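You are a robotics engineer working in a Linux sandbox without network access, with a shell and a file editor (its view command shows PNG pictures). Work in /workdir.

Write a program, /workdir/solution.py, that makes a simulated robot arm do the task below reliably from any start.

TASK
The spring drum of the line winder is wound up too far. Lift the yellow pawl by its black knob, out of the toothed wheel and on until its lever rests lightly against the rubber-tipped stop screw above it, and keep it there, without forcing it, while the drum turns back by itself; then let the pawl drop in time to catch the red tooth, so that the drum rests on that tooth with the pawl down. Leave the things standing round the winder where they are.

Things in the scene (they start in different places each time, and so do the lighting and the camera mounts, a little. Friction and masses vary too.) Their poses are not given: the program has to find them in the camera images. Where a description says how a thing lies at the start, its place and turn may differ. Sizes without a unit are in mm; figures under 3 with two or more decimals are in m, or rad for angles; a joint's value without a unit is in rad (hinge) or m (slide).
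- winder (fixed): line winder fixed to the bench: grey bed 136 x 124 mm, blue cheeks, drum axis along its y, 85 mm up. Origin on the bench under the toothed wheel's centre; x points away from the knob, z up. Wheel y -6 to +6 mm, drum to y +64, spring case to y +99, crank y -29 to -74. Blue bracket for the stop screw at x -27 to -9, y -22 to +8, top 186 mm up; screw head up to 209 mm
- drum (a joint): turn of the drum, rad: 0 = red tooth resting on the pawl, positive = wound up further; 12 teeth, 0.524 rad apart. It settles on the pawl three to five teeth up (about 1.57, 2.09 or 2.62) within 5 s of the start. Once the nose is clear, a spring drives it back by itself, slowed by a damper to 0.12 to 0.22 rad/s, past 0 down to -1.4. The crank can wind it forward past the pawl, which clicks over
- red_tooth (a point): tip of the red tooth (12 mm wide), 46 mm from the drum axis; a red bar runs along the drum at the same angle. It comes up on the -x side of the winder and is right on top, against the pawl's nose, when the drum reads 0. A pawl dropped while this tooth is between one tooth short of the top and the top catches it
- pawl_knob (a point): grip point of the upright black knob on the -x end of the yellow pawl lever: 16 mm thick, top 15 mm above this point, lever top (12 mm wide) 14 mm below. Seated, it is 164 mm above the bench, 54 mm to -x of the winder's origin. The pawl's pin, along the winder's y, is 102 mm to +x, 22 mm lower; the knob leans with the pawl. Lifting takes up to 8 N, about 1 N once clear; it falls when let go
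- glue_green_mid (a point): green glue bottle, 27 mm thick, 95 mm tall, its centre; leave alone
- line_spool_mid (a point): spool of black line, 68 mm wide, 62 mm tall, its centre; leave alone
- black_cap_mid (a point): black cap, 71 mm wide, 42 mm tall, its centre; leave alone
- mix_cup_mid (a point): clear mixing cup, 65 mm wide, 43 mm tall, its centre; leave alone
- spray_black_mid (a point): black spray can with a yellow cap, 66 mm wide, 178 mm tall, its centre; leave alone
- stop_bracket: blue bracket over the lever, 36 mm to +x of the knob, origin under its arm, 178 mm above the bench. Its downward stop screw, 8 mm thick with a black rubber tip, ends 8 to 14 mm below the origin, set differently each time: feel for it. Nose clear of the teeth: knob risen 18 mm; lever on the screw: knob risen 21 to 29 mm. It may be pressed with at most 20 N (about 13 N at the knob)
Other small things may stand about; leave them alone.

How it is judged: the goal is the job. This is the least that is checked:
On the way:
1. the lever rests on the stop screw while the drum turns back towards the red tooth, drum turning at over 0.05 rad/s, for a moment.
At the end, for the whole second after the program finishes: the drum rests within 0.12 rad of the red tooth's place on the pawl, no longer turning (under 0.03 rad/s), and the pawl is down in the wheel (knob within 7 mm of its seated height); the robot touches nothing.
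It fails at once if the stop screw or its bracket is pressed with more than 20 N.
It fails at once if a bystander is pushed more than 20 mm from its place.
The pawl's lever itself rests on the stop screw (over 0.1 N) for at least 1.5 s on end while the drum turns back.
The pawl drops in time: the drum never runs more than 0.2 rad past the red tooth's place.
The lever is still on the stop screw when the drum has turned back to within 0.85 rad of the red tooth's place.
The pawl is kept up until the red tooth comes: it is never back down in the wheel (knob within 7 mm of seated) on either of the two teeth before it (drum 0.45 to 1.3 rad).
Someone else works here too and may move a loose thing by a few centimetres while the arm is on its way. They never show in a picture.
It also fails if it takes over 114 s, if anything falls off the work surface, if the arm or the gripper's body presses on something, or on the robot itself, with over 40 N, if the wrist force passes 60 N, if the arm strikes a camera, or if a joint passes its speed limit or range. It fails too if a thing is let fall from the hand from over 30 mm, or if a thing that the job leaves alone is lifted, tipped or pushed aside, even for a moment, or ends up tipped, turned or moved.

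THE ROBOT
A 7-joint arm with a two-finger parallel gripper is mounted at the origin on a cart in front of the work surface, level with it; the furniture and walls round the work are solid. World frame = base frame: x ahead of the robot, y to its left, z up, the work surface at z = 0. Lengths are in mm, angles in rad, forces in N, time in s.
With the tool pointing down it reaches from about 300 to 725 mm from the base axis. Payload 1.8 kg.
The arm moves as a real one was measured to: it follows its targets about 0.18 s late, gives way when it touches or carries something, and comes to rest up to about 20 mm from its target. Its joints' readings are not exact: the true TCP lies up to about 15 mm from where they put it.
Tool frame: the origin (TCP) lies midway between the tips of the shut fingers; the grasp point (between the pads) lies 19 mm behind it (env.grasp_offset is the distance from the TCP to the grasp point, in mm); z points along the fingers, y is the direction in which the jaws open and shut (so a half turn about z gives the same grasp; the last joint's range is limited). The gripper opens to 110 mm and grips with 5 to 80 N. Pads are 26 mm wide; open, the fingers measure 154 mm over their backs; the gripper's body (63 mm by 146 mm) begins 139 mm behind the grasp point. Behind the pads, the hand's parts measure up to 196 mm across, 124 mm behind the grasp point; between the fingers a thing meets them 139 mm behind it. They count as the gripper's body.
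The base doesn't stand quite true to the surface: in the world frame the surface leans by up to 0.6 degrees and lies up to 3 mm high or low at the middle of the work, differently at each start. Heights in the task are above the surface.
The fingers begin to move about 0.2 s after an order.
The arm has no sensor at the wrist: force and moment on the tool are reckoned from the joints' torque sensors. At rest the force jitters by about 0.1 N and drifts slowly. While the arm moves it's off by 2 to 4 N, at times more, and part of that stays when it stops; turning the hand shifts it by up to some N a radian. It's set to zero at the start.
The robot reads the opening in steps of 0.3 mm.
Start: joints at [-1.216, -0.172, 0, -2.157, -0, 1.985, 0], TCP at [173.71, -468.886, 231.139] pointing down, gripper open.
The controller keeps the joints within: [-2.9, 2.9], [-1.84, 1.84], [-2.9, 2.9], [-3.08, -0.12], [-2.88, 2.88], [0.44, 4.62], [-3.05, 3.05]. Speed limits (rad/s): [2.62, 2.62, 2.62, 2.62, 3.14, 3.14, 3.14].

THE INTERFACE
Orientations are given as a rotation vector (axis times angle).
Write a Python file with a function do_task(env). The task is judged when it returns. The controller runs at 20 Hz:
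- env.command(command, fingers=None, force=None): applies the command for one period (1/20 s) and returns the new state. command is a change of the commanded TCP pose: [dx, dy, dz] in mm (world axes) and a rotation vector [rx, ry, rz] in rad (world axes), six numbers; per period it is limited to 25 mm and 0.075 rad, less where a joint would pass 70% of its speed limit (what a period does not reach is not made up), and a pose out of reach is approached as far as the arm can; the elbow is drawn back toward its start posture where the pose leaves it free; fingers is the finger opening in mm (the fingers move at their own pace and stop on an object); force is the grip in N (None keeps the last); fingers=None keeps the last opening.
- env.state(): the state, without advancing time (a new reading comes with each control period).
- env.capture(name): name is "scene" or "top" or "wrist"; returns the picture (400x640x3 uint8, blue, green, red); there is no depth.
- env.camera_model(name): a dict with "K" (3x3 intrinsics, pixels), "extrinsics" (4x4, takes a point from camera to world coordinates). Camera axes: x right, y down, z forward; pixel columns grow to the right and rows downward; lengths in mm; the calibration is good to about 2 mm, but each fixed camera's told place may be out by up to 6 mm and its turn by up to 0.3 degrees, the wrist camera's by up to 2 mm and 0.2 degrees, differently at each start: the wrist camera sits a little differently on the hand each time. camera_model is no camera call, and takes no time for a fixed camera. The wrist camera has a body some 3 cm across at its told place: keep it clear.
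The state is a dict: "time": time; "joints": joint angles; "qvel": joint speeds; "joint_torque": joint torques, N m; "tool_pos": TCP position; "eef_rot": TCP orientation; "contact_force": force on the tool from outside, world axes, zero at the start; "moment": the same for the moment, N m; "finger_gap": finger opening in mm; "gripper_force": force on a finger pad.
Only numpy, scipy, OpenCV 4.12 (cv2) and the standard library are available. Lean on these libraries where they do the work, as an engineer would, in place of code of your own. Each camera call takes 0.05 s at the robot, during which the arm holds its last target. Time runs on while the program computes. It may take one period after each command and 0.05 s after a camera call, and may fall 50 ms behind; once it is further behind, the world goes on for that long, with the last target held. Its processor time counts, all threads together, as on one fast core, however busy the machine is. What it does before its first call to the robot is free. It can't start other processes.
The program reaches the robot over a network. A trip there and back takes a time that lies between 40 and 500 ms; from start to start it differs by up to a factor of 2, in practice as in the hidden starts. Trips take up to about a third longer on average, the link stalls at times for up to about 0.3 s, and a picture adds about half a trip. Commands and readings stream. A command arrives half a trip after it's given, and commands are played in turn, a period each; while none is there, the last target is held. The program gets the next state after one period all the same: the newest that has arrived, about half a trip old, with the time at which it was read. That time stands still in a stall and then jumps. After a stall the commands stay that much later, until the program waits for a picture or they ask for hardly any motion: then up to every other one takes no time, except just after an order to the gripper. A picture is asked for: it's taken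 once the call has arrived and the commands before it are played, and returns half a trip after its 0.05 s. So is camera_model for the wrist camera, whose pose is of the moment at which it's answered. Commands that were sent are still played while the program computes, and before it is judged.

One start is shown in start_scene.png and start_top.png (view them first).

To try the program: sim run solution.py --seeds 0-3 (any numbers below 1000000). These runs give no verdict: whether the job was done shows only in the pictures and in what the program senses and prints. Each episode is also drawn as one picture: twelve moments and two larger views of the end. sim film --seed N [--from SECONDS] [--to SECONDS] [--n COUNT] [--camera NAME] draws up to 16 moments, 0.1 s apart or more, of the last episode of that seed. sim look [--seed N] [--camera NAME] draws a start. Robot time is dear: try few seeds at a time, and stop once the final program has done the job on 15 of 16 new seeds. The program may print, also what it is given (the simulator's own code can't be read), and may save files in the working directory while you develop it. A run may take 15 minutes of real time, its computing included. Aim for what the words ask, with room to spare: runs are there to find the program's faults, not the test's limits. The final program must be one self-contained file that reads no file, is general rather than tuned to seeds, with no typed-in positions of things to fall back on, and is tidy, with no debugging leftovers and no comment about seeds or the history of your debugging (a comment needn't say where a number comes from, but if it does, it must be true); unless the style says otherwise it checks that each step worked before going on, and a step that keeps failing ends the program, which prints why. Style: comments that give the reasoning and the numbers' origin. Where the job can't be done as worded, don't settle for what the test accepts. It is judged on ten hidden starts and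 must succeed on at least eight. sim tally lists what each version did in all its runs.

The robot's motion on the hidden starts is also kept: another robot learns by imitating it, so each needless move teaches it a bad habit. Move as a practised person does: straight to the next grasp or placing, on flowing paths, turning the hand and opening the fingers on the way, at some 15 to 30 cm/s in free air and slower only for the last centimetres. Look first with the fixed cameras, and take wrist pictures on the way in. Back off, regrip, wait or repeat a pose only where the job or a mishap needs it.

View /workdir/start_scene.png

View /workdir/start_top.png

```bash
cd /workdir; ls -la; sim --help; nproc; python3 -V
```

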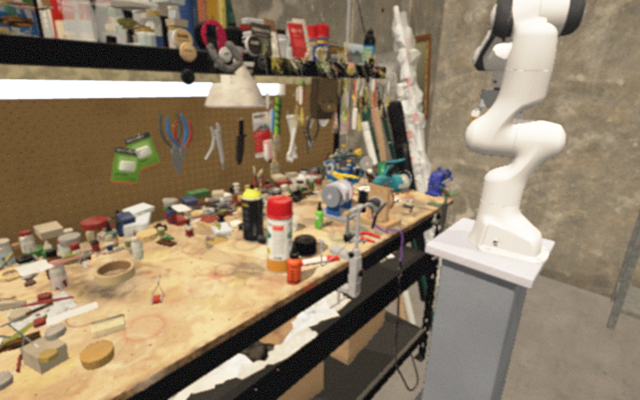

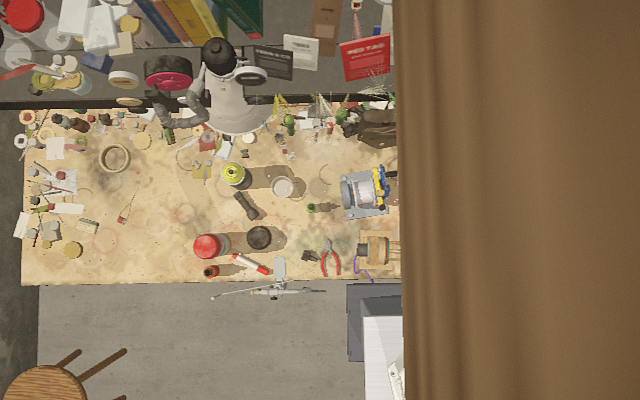

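```text
total 864
drwxr-xr-x  3 agent agent   4096 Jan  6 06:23 .
drwxr-xr-x 23 root  root    4096 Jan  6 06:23 ..
drwxr-xr-x  2 agent agent   4096 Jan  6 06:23 pics
-rw-r--r--  1 agent agent 439466 Jan  1  1970 start_scene.png
-rw-r--r--  1 agent agent 426315 Jan  1  1970 start_top.png
usage: sim [-h] {run,look,film,tally} ...

positional arguments:
  {run,look,film,tally}

options:
  -h, --help            show this help message and exit
4
Python 3.13.15
```

```bash
cd /workdir; sim run --help; sim look --help; sim film --help; ls pics
cat > probe.py <<'E'
import numpy as np, cv2, pickle
def do_task(env):
    np.set_printoptions(precision=3,suppress=True)
    print(env.state(), env.grasp_offset)
    d={}
    for n in ("top","scene","wrist"):
        d[n]=(env.capture(n),env.camera_model(n)); print(n,d[n][1],env.state()['time'])
    d['s']=env.state()
    import time
    pickle.dump(d,open('d_%d.pk'%int(d['top'][0].sum()%100000),'wb'))
E
sim run probe.py --seeds 0-5; ls
```

```text
usage: sim run [-h] [--seeds SEEDS] [--film] program

positional arguments:
  program

options:
  -h, --help     show this help message and exit
  --seeds SEEDS
  --film
usage: sim look [-h] [--seed SEED] [--camera CAMERA]

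options:
  -h, --help       show this help message and exit
  --seed SEED
  --camera CAMERA
usage: sim film [-h] [--seed SEED] [--from START] [--to STOP] [--n N]
                [--camera CAMERA]

options:
  -h, --help       show this help message and exit
  --seed SEED
  --from START
  --to STOP
  --n N
  --camera CAMERA
seed 0: ran (2.6 s)
  peaks (forces smoothed over 0.04 s; joint_speed as a share of its limit): {'wrist_N': 0.06, 'joint_speed': 0.0}
  printed:
    {'time': 0.0, 'joints': array([-1.216, -0.164,  0.   , -2.156,  0.   ,  1.985,  0.   ]), 'qvel': array([-0.001, -0.001, -0.001, -0.001,  0.   ,  0.001,  0.   ]), 'joint_torque': array([ -0.086, -27.914,  -0.241,  25.687,   0.753,   2.782,  -0.038]), 'tool_pos': array([ 173.618, -468.624,  227.909]), 'eef_rot': array([-2.576,  1.793,  0.008]), 'contact_force': array([0., 0., 0.]), 'moment': array([-0.003, -0.002, -0.005]), 'gripper_force': 0.0, 'finger_gap': 110.39999999999999} 18.9
    top {'K': array([[488.42 ,   0.   , 321.876],
           [  0.   , 488.42 , 196.602],
           [  0.   ,   0.   ,   1.   ]]), 'extrinsics': array([[   0.003,   -0.998,    0.065,  408.237],
           [  -1.   ,   -0.002,    0.004,  280.543],
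           [  -0.004,   -0.065,   -0.998, 1448.539],
           [   0.   ,    0.   ,    0.   ,    1.   ]])} 0.2667
    scene {'K': array([[346.079,   0.   , 319.942],
           [  0.   , 346.079, 192.63 ],
           [  0.   ,   0.   ,   1.   ]]), 'extrinsics': array([[  -0.777,   -0.168,    0.606, -255.087],
           [  -0.629,    0.251,   -0.736, 1122.299],
           [  -0.029,   -0.953,   -0.301,  480.448],
           [   0.   ,    0.   ,    0.   ,    1.   ]])} 0.6333
    wrist {'K': array([[366.989,   0.   , 321.732],
           [  0.   , 366.989, 194.599],
           [  0.   ,   0.   ,   1.   ]]), 'extrinsics': array([[  -0.938,   -0.336,   -0.091,  198.964],
           [  -0.348,    0.905,    0.244, -549.783],
           [   0.   ,    0.26 ,   -0.965,  446.805],
           [   0.   ,    0.   ,    0.   ,    1.   ]])} 1.2
seed 1: ran (2.75 s)
  peaks (forces smoothed over 0.04 s; joint_speed as a share of its limit): {'wrist_N': 0.05, 'joint_speed': 0.0}
  printed:
    {'time': 0.0, 'joints': array([-1.216, -0.164, -0.   , -2.156,  0.   ,  1.985, -0.   ]), 'qvel': array([-0.001,  0.   ,  0.001,  0.   , -0.   ,  0.001,  0.001]), 'joint_torque': array([  0.189, -27.957,   0.093,  25.717,   0.805,   2.788,  -0.04 ]), 'tool_pos': array([ 173.607, -468.634,  227.901]), 'eef_rot': array([-2.576,  1.793,  0.008]), 'contact_force': array([0., 0., 0.]), 'moment': array([ 0.005, -0.011,  0.003]), 'gripper_force': 0.0, 'finger_gap': 110.39999999999999} 18.9
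    top {'K': array([[488.42 ,   0.   , 321.876],
           [  0.   , 488.42 , 196.602],
           [  0.   ,   0.   ,   1.   ]]), 'extrinsics': array([[  -0.019,   -0.999,    0.033,  419.698],
           [  -1.   ,    0.019,   -0.007,  278.704],
           [   0.006,   -0.033,   -0.999, 1441.737],
           [   0.   ,    0.   ,    0.   ,    1.   ]])} 0.2917
    scene {'K': array([[346.079,   0.   , 319.942],
           [  0.   , 346.079, 192.63 ],
           [  0.   ,   0.   ,   1.   ]]), 'extrinsics': array([[  -0.756,   -0.201,    0.623, -235.039],
           [  -0.654,    0.23 ,   -0.72 , 1143.606],
           [   0.002,   -0.952,   -0.305,  480.924],
           [   0.   ,    0.   ,    0.   ,    1.   ]])} 0.6917
    wrist {'K': array([[366.989,   0.   , 321.732],
           [  0.   , 366.989, 194.599],
           [  0.   ,   0.   ,   1.   ]]), 'extrinsics': array([[  -0.938,   -0.336,   -0.091,  198.952],
           [  -0.348,    0.905,    0.244, -549.786],
           [   0.   ,    0.26 ,   -0.965,  446.805],
           [   0.   ,    0.   ,    0.   ,    1.   ]])} 1.3333
seed 2: ran (2.43 s)
  peaks (forces smoothed over 0.04 s; joint_speed as a share of its limit): {'wrist_N': 0.08, 'joint_speed': 0.0}
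  printed:
    {'time': 0.0, 'joints': array([-1.216, -0.164,  0.   , -2.156, -0.   ,  1.985,  0.   ]), 'qvel': array([ 0.,  0.,  0., -0.,  0., -0.,  0.]), 'joint_torque': array([ -0.149, -27.892,  -0.356,  25.691,   0.761,   2.787,  -0.083]), 'tool_pos': array([ 173.632, -468.636,  227.905]), 'eef_rot': array([-2.576,  1.793,  0.008]), 'contact_force': array([0., 0., 0.]), 'moment': array([ 0.001,  0.006, -0.003]), 'gripper_force': 0.0, 'finger_gap': 110.39999999999999} 18.9
    top {'K': array([[488.42 ,   0.   , 321.876],
           [  0.   , 488.42 , 196.602],
           [  0.   ,   0.   ,   1.   ]]), 'extrinsics': array([[  -0.029,   -0.997,    0.065,  391.448],
           [  -0.999,    0.03 ,    0.01 ,  260.192],
           [  -0.012,   -0.064,   -0.998, 1469.366],
           [   0.   ,    0.   ,    0.   ,    1.   ]])} 0.2167
    scene {'K': array([[346.079,   0.   , 319.942],
           [  0.   , 346.079, 192.63 ],
           [  0.   ,   0.   ,   1.   ]]), 'extrinsics': array([[  -0.763,   -0.197,    0.616, -260.686],
           [  -0.647,    0.238,   -0.725, 1121.306],
           [  -0.004,   -0.951,   -0.309,  485.495],
           [   0.   ,    0.   ,    0.   ,    1.   ]])} 0.55
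    wrist {'K': array([[366.989,   0.   , 321.732],
           [  0.   , 366.989, 194.599],
           [  0.   ,   0.   ,   1.   ]]), 'extrinsics': array([[  -0.938,   -0.336,   -0.091,  198.97 ],
           [  -0.348,    0.905,    0.244, -549.783],
           [   0.   ,    0.26 ,   -0.965,  446.799],
           [   0.   ,    0.   ,    0.   ,    1.   ]])} 1.0417
seed 3: ran (2.62 s)
  peaks (forces smoothed over 0.04 s; joint_speed as a share of its limit): {'wrist_N': 0.06, 'joint_speed': 0.0}
  printed:
    {'time': 0.0, 'joints': array([-1.216, -0.164, -0.   , -2.156,  0.   ,  1.985,  0.   ]), 'qvel': array([-0.   ,  0.001, -0.   , -0.   , -0.   , -0.   ,  0.   ]), 'joint_torque': array([ -0.27 , -28.067,  -0.524,  25.607,   0.747,   2.79 ,  -0.03 ]), 'tool_pos': array([ 173.626, -468.631,  227.911]), 'eef_rot': array([-2.576,  1.793,  0.008]), 'contact_force': array([0., 0., 0.]), 'moment': array([-0.003, -0.004, -0.007]), 'gripper_force': 0.0, 'finger_gap': 110.39999999999999} 18.9
    top {'K': array([[488.42 ,   0.   , 321.876],
           [  0.   , 488.42 , 196.602],
           [  0.   ,   0.   ,   1.   ]]), 'extrinsics': array([[  -0.012,   -0.998,    0.059,  394.755],
           [  -1.   ,    0.013,    0.005,  265.75 ],
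           [  -0.006,   -0.059,   -0.998, 1461.893],
           [   0.   ,    0.   ,    0.   ,    1.   ]])} 0.2667
    scene {'K': array([[346.079,   0.   , 319.942],
           [  0.   , 346.079, 192.63 ],
           [  0.   ,   0.   ,   1.   ]]), 'extrinsics': array([[  -0.755,   -0.2  ,    0.625, -255.061],
           [  -0.656,    0.211,   -0.725, 1134.949],
           [   0.013,   -0.957,   -0.291,  478.564],
           [   0.   ,    0.   ,    0.   ,    1.   ]])} 0.625
    wrist {'K': array([[366.989,   0.   , 321.732],
           [  0.   , 366.989, 194.599],
           [  0.   ,   0.   ,   1.   ]]), 'extrinsics': array([[  -0.938,   -0.336,   -0.091,  198.965],
           [  -0.348,    0.905,    0.244, -549.782],
           [   0.   ,    0.26 ,   -0.966,  446.811],
           [   0.   ,    0.   ,    0.   ,    1.   ]])} 1.2083
seed 4: ran (2.32 s)
  peaks (forces smoothed over 0.04 s; joint_speed as a share of its limit): {'wrist_N': 0.06, 'joint_speed': 0.0}
  printed:
    {'time': 0.0, 'joints': array([-1.216, -0.164, -0.   , -2.156,  0.   ,  1.985, -0.   ]), 'qvel': array([-0.   , -0.   , -0.001, -0.   , -0.   ,  0.   , -0.   ]), 'joint_torque': array([  0.149, -28.086,  -0.019,  25.662,   0.756,   2.823,  -0.093]), 'tool_pos': array([ 173.617, -468.638,  227.914]), 'eef_rot': array([-2.576,  1.793,  0.008]), 'contact_force': array([0., 0., 0.]), 'moment': array([ 0.013, -0.009,  0.014]), 'gripper_force': 0.0, 'finger_gap': 110.39999999999999} 18.9
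    top {'K': array([[488.42 ,   0.   , 321.876],
           [  0.   , 488.42 , 196.602],
           [  0.   ,   0.   ,   1.   ]]), 'extrinsics': array([[  -0.033,   -0.998,    0.062,  418.406],
           [  -0.999,    0.032,   -0.01 ,  278.66 ],
           [   0.008,   -0.062,   -0.998, 1441.272],
           [   0.   ,    0.   ,    0.   ,    1.   ]])} 0.2167
    scene {'K': array([[346.079,   0.   , 319.942],
           [  0.   , 346.079, 192.63 ],
           [  0.   ,   0.   ,   1.   ]]), 'extrinsics': array([[  -0.764,   -0.214,    0.609, -240.847],
           [  -0.645,    0.233,   -0.728, 1148.029],
           [   0.013,   -0.949,   -0.316,  502.921],
           [   0.   ,    0.   ,    0.   ,    1.   ]])} 0.4917
    wrist {'K': array([[366.989,   0.   , 321.732],
           [  0.   , 366.989, 194.599],
           [  0.   ,   0.   ,   1.   ]]), 'extrinsics': array([[  -0.938,   -0.336,   -0.091,  198.956],
           [  -0.348,    0.905,    0.244, -549.783],
           [   0.   ,    0.26 ,   -0.966,  446.808],
           [   0.   ,    0.   ,    0.   ,    1.   ]])} 0.9417
seed 5: ran (2.41 s)
  peaks (forces smoothed over 0.04 s; joint_speed as a share of its limit): {'wrist_N': 0.07, 'joint_speed': 0.0}
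  printed:
    {'time': 0.0, 'joints': array([-1.216, -0.164,  0.   , -2.156,  0.   ,  1.985, -0.   ]), 'qvel': array([-0.001, -0.   ,  0.   ,  0.   ,  0.   , -0.001, -0.   ]), 'joint_torque': array([ -0.085, -27.871,  -0.275,  25.649,   0.736,   2.783,  -0.022]), 'tool_pos': array([ 173.62 , -468.616,  227.896]), 'eef_rot': array([-2.576,  1.793,  0.008]), 'contact_force': array([0., 0., 0.]), 'moment': array([-0.001,  0.003,  0.005]), 'gripper_force': 0.0, 'finger_gap': 110.39999999999999} 18.9
    top {'K': array([[488.42 ,   0.   , 321.876],
           [  0.   , 488.42 , 196.602],
           [  0.   ,   0.   ,   1.   ]]), 'extrinsics': array([[  -0.02 ,   -0.997,    0.073,  384.645],
           [  -1.   ,    0.02 ,    0.005,  263.696],
           [  -0.006,   -0.073,   -0.997, 1467.042],
           [   0.   ,    0.   ,    0.   ,    1.   ]])} 0.225
    scene {'K': array([[346.079,   0.   , 319.942],
           [  0.   , 346.079, 192.63 ],
           [  0.   ,   0.   ,   1.   ]]), 'extrinsics': array([[  -0.756,   -0.17 ,    0.632, -248.18 ],
           [  -0.655,    0.222,   -0.723, 1148.518],
           [  -0.017,   -0.96 ,   -0.279,  480.989],
           [   0.   ,    0.   ,    0.   ,    1.   ]])} 0.525
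    wrist {'K': array([[366.989,   0.   , 321.732],
           [  0.   , 366.989, 194.599],
           [  0.   ,   0.   ,   1.   ]]), 'extrinsics': array([[  -0.938,   -0.336,   -0.091,  198.968],
           [  -0.348,    0.905,    0.244, -549.785],
           [   0.   ,    0.26 ,   -0.965,  446.799],
           [   0.   ,    0.   ,    0.   ,    1.   ]])} 1.0167
6 run
d_12816.pk
d_34832.pk
d_51186.pk
d_59471.pk
d_71269.pk
d_96189.pk
pics
probe.py
start_scene.png
start_top.png
```

```bash
cd /workdir; ls pics; cat > v.py <<'E'
import pickle,glob,cv2,numpy as np,os
fs=sorted(glob.glob('d_*.pk'),key=os.path.getmtime)
T=[];S=[];W=[]
for f in fs:
    d=pickle.load(open(f,'rb'))
    T.append(cv2.resize(d['top'][0][130:290,280:440],None,fx=3.5,fy=3.5,interpolation=cv2.INTER_CUBIC))
    S.append(cv2.resize(d['scene'][0][120:260,270:410],None,fx=4,fy=4,interpolation=cv2.INTER_CUBIC))
    W.append(d['wrist'][0])
g=lambda L:np.vstack([np.hstack(L[:3]),np.hstack(L[3:6])])
cv2.imwrite('t.png',g(T));cv2.imwrite('s.png',g(S));cv2.imwrite('w.png',g(W))
E
python3 v.py
```

View /workdir/t.png

View /workdir/s.png

View /workdir/w.png

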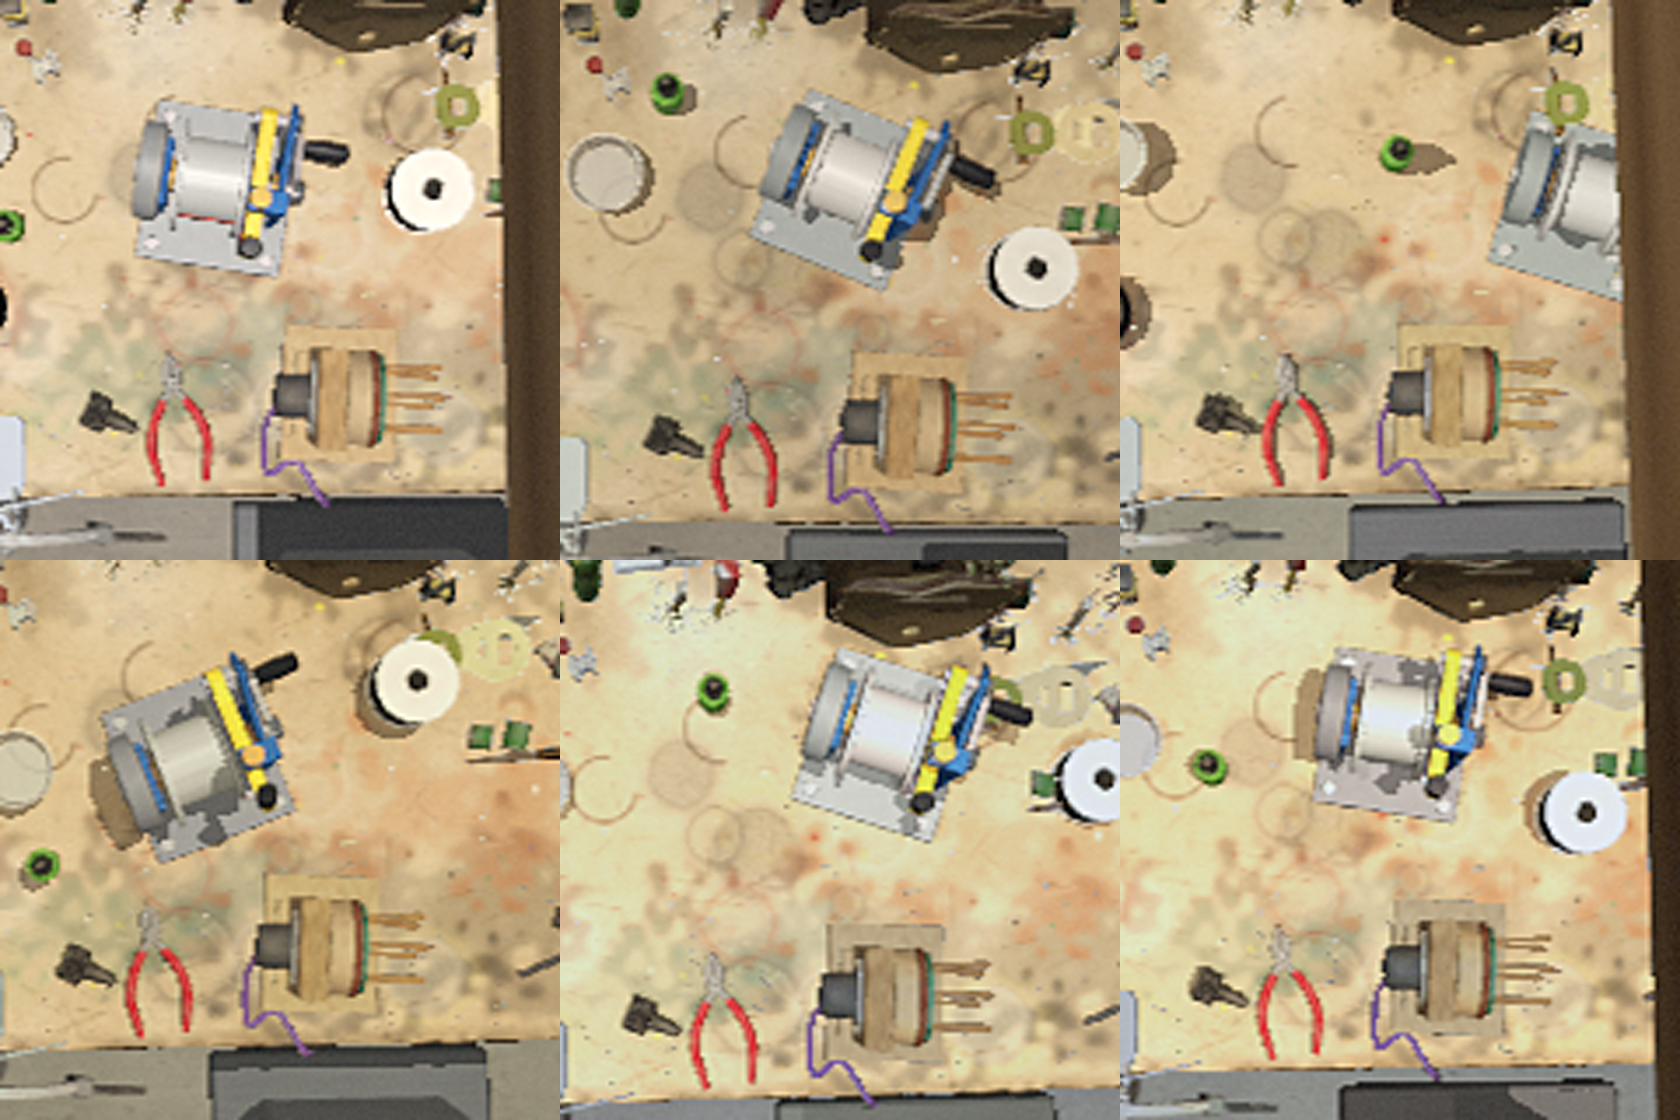

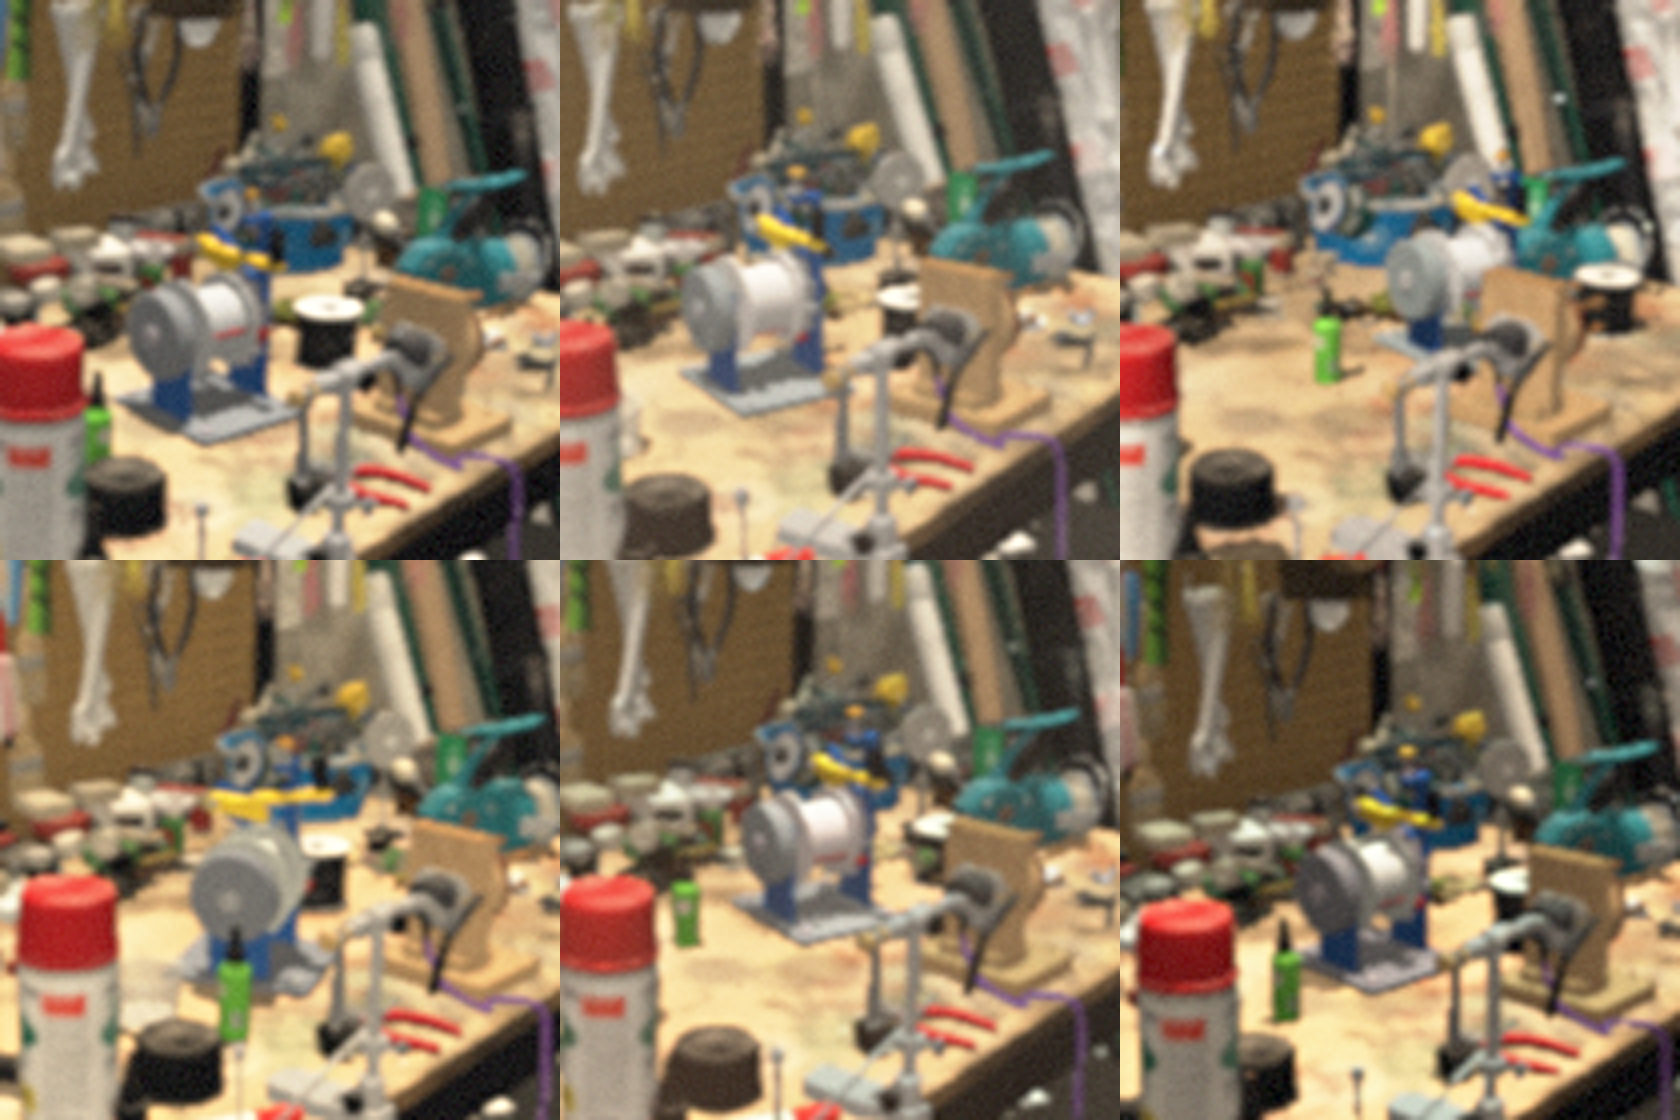

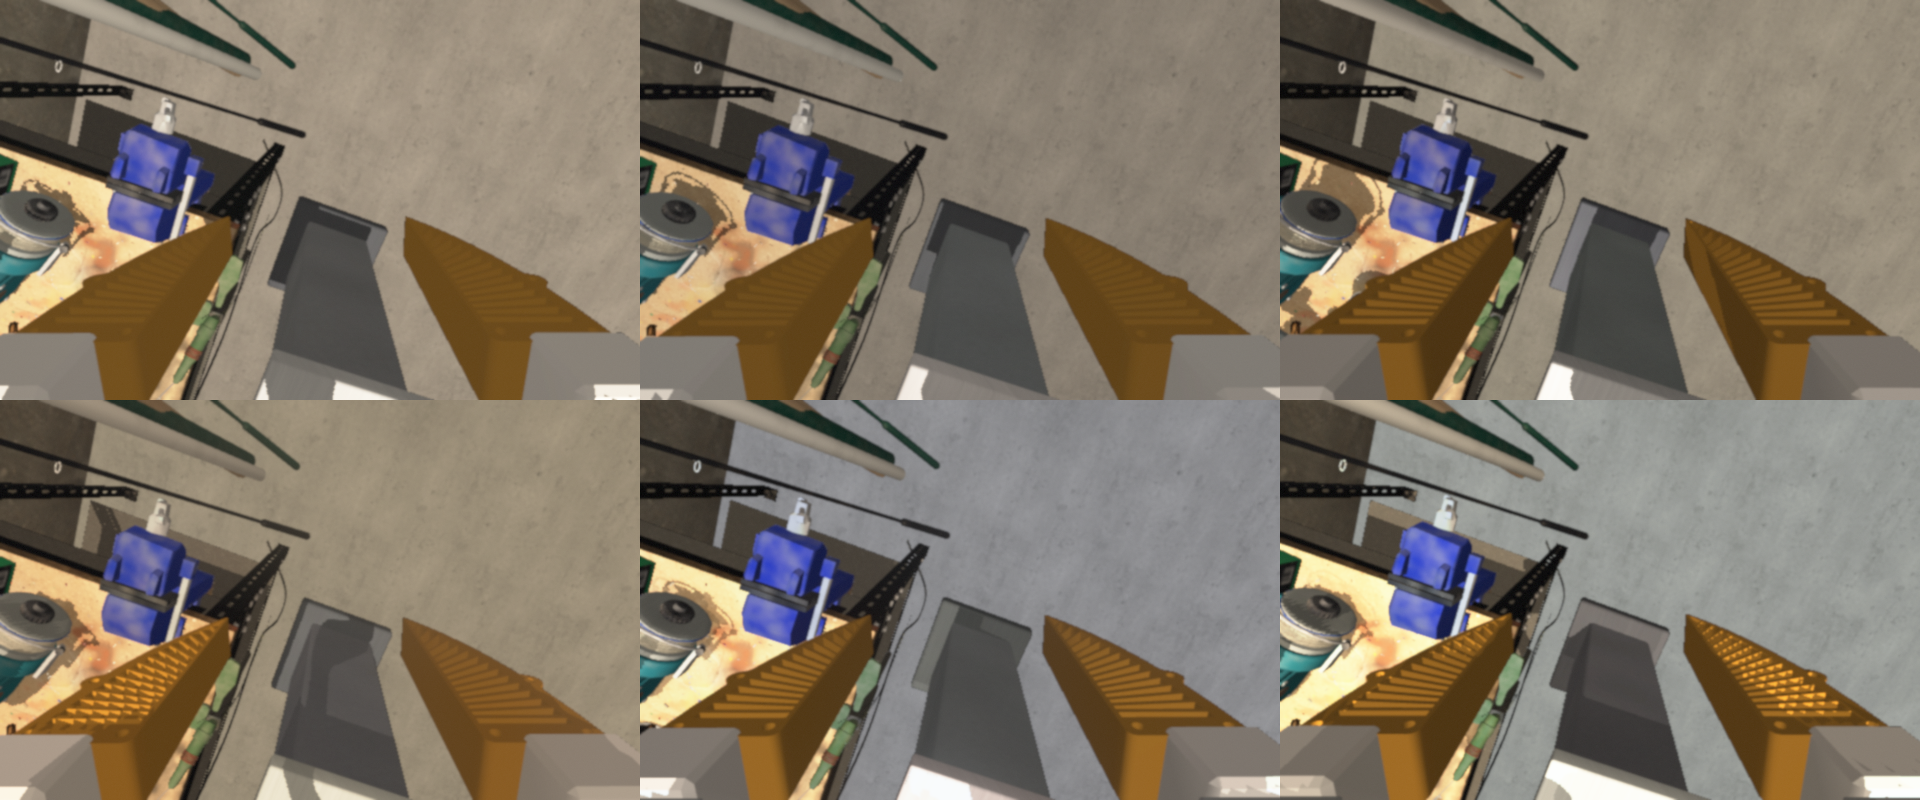

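```bash
cd /workdir; mkdir -p data; i=0; for f in $(ls -tr d_*.pk); do mv $f data/s$i.pk; i=$((i+1)); done
cat > v.py <<'E'
import pickle,numpy as np
from scipy.spatial.transform import Rotation as R
np.set_printoptions(precision=4,suppress=True)
def bp(m,u,v,z):
    E=m['extrinsics'];d=E[:3,:3]@np.linalg.inv(m['K'])@[u,v,1];return E[:3,3]+d*(z-E[2,3])/d[2]
for i,(k,e) in {0:((250,247),(268,112)),1:((312,250),(358,120)),3:((267,236),(216,112)),4:((362,242),(398,110)),5:((317,226),(332,90))}.items():
    d=pickle.load(open(f'data/s{i}.pk','rb'));m=d['top'][1]
    a=bp(m,280+(k[0]+.5)/3.5-.5,130+(k[1]+.5)/3.5-.5,175);b=bp(m,280+(e[0]+.5)/3.5-.5,130+(e[1]+.5)/3.5-.5,150)
    print(i,a,b,np.arctan2(*(b-a)[1::-1]))
    s=d['s'];T=np.eye(4);T[:3,:3]=R.from_rotvec(s['eef_rot']).as_matrix();T[:3,3]=s['tool_pos']
    print(np.linalg.inv(T)@d['wrist'][1]['extrinsics'])
E
python3 v.py
```

```text
0 [459.8703 195.7689 175.    ] [565.2552 178.8591 150.    ] -0.15910090092480458
[[   0.0004   -0.9671   -0.2546   83.5681]
 [   1.        0.0003    0.0005    4.4079]
 [  -0.0004   -0.2546    0.9671 -219.4008]
 [   0.        0.        0.        1.    ]]
1 [480.1351 163.3741 175.    ] [581.1344 125.5772 150.    ] -0.35809441965551486
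[[   0.0004   -0.9671   -0.2545   83.5691]
 [   1.        0.0003    0.0005    4.4184]
 [  -0.0004   -0.2545    0.9671 -219.4075]
 [   0.        0.        0.        1.    ]]
3 [471.4056 182.5923 175.    ] [570.5909 217.3865 150.    ] 0.33738675424584513
[[   0.0004   -0.9671   -0.2545   83.5736]
 [   1.        0.0003    0.0005    4.4201]
 [  -0.0004   -0.2545    0.9671 -219.409 ]
 [   0.        0.        0.        1.    ]]
4 [485.8083 106.7738 175.    ] [586.8152  71.8706 150.    ] -0.33270671595350854
[[   0.0004   -0.9671   -0.2545   83.5647]
 [   1.        0.0003    0.0005    4.4223]
 [  -0.0004   -0.2545    0.9671 -219.4113]
 [   0.        0.        0.        1.    ]]
5 [483.4741 141.4817 175.    ] [591.0852 124.6002 150.    ] -0.15560670266442853
[[   0.0004   -0.9671   -0.2545   83.5711]
 [   1.        0.0003    0.0005    4.4214]
 [  -0.0004   -0.2545    0.9671 -219.4025]
 [   0.        0.        0.        1.    ]]
```

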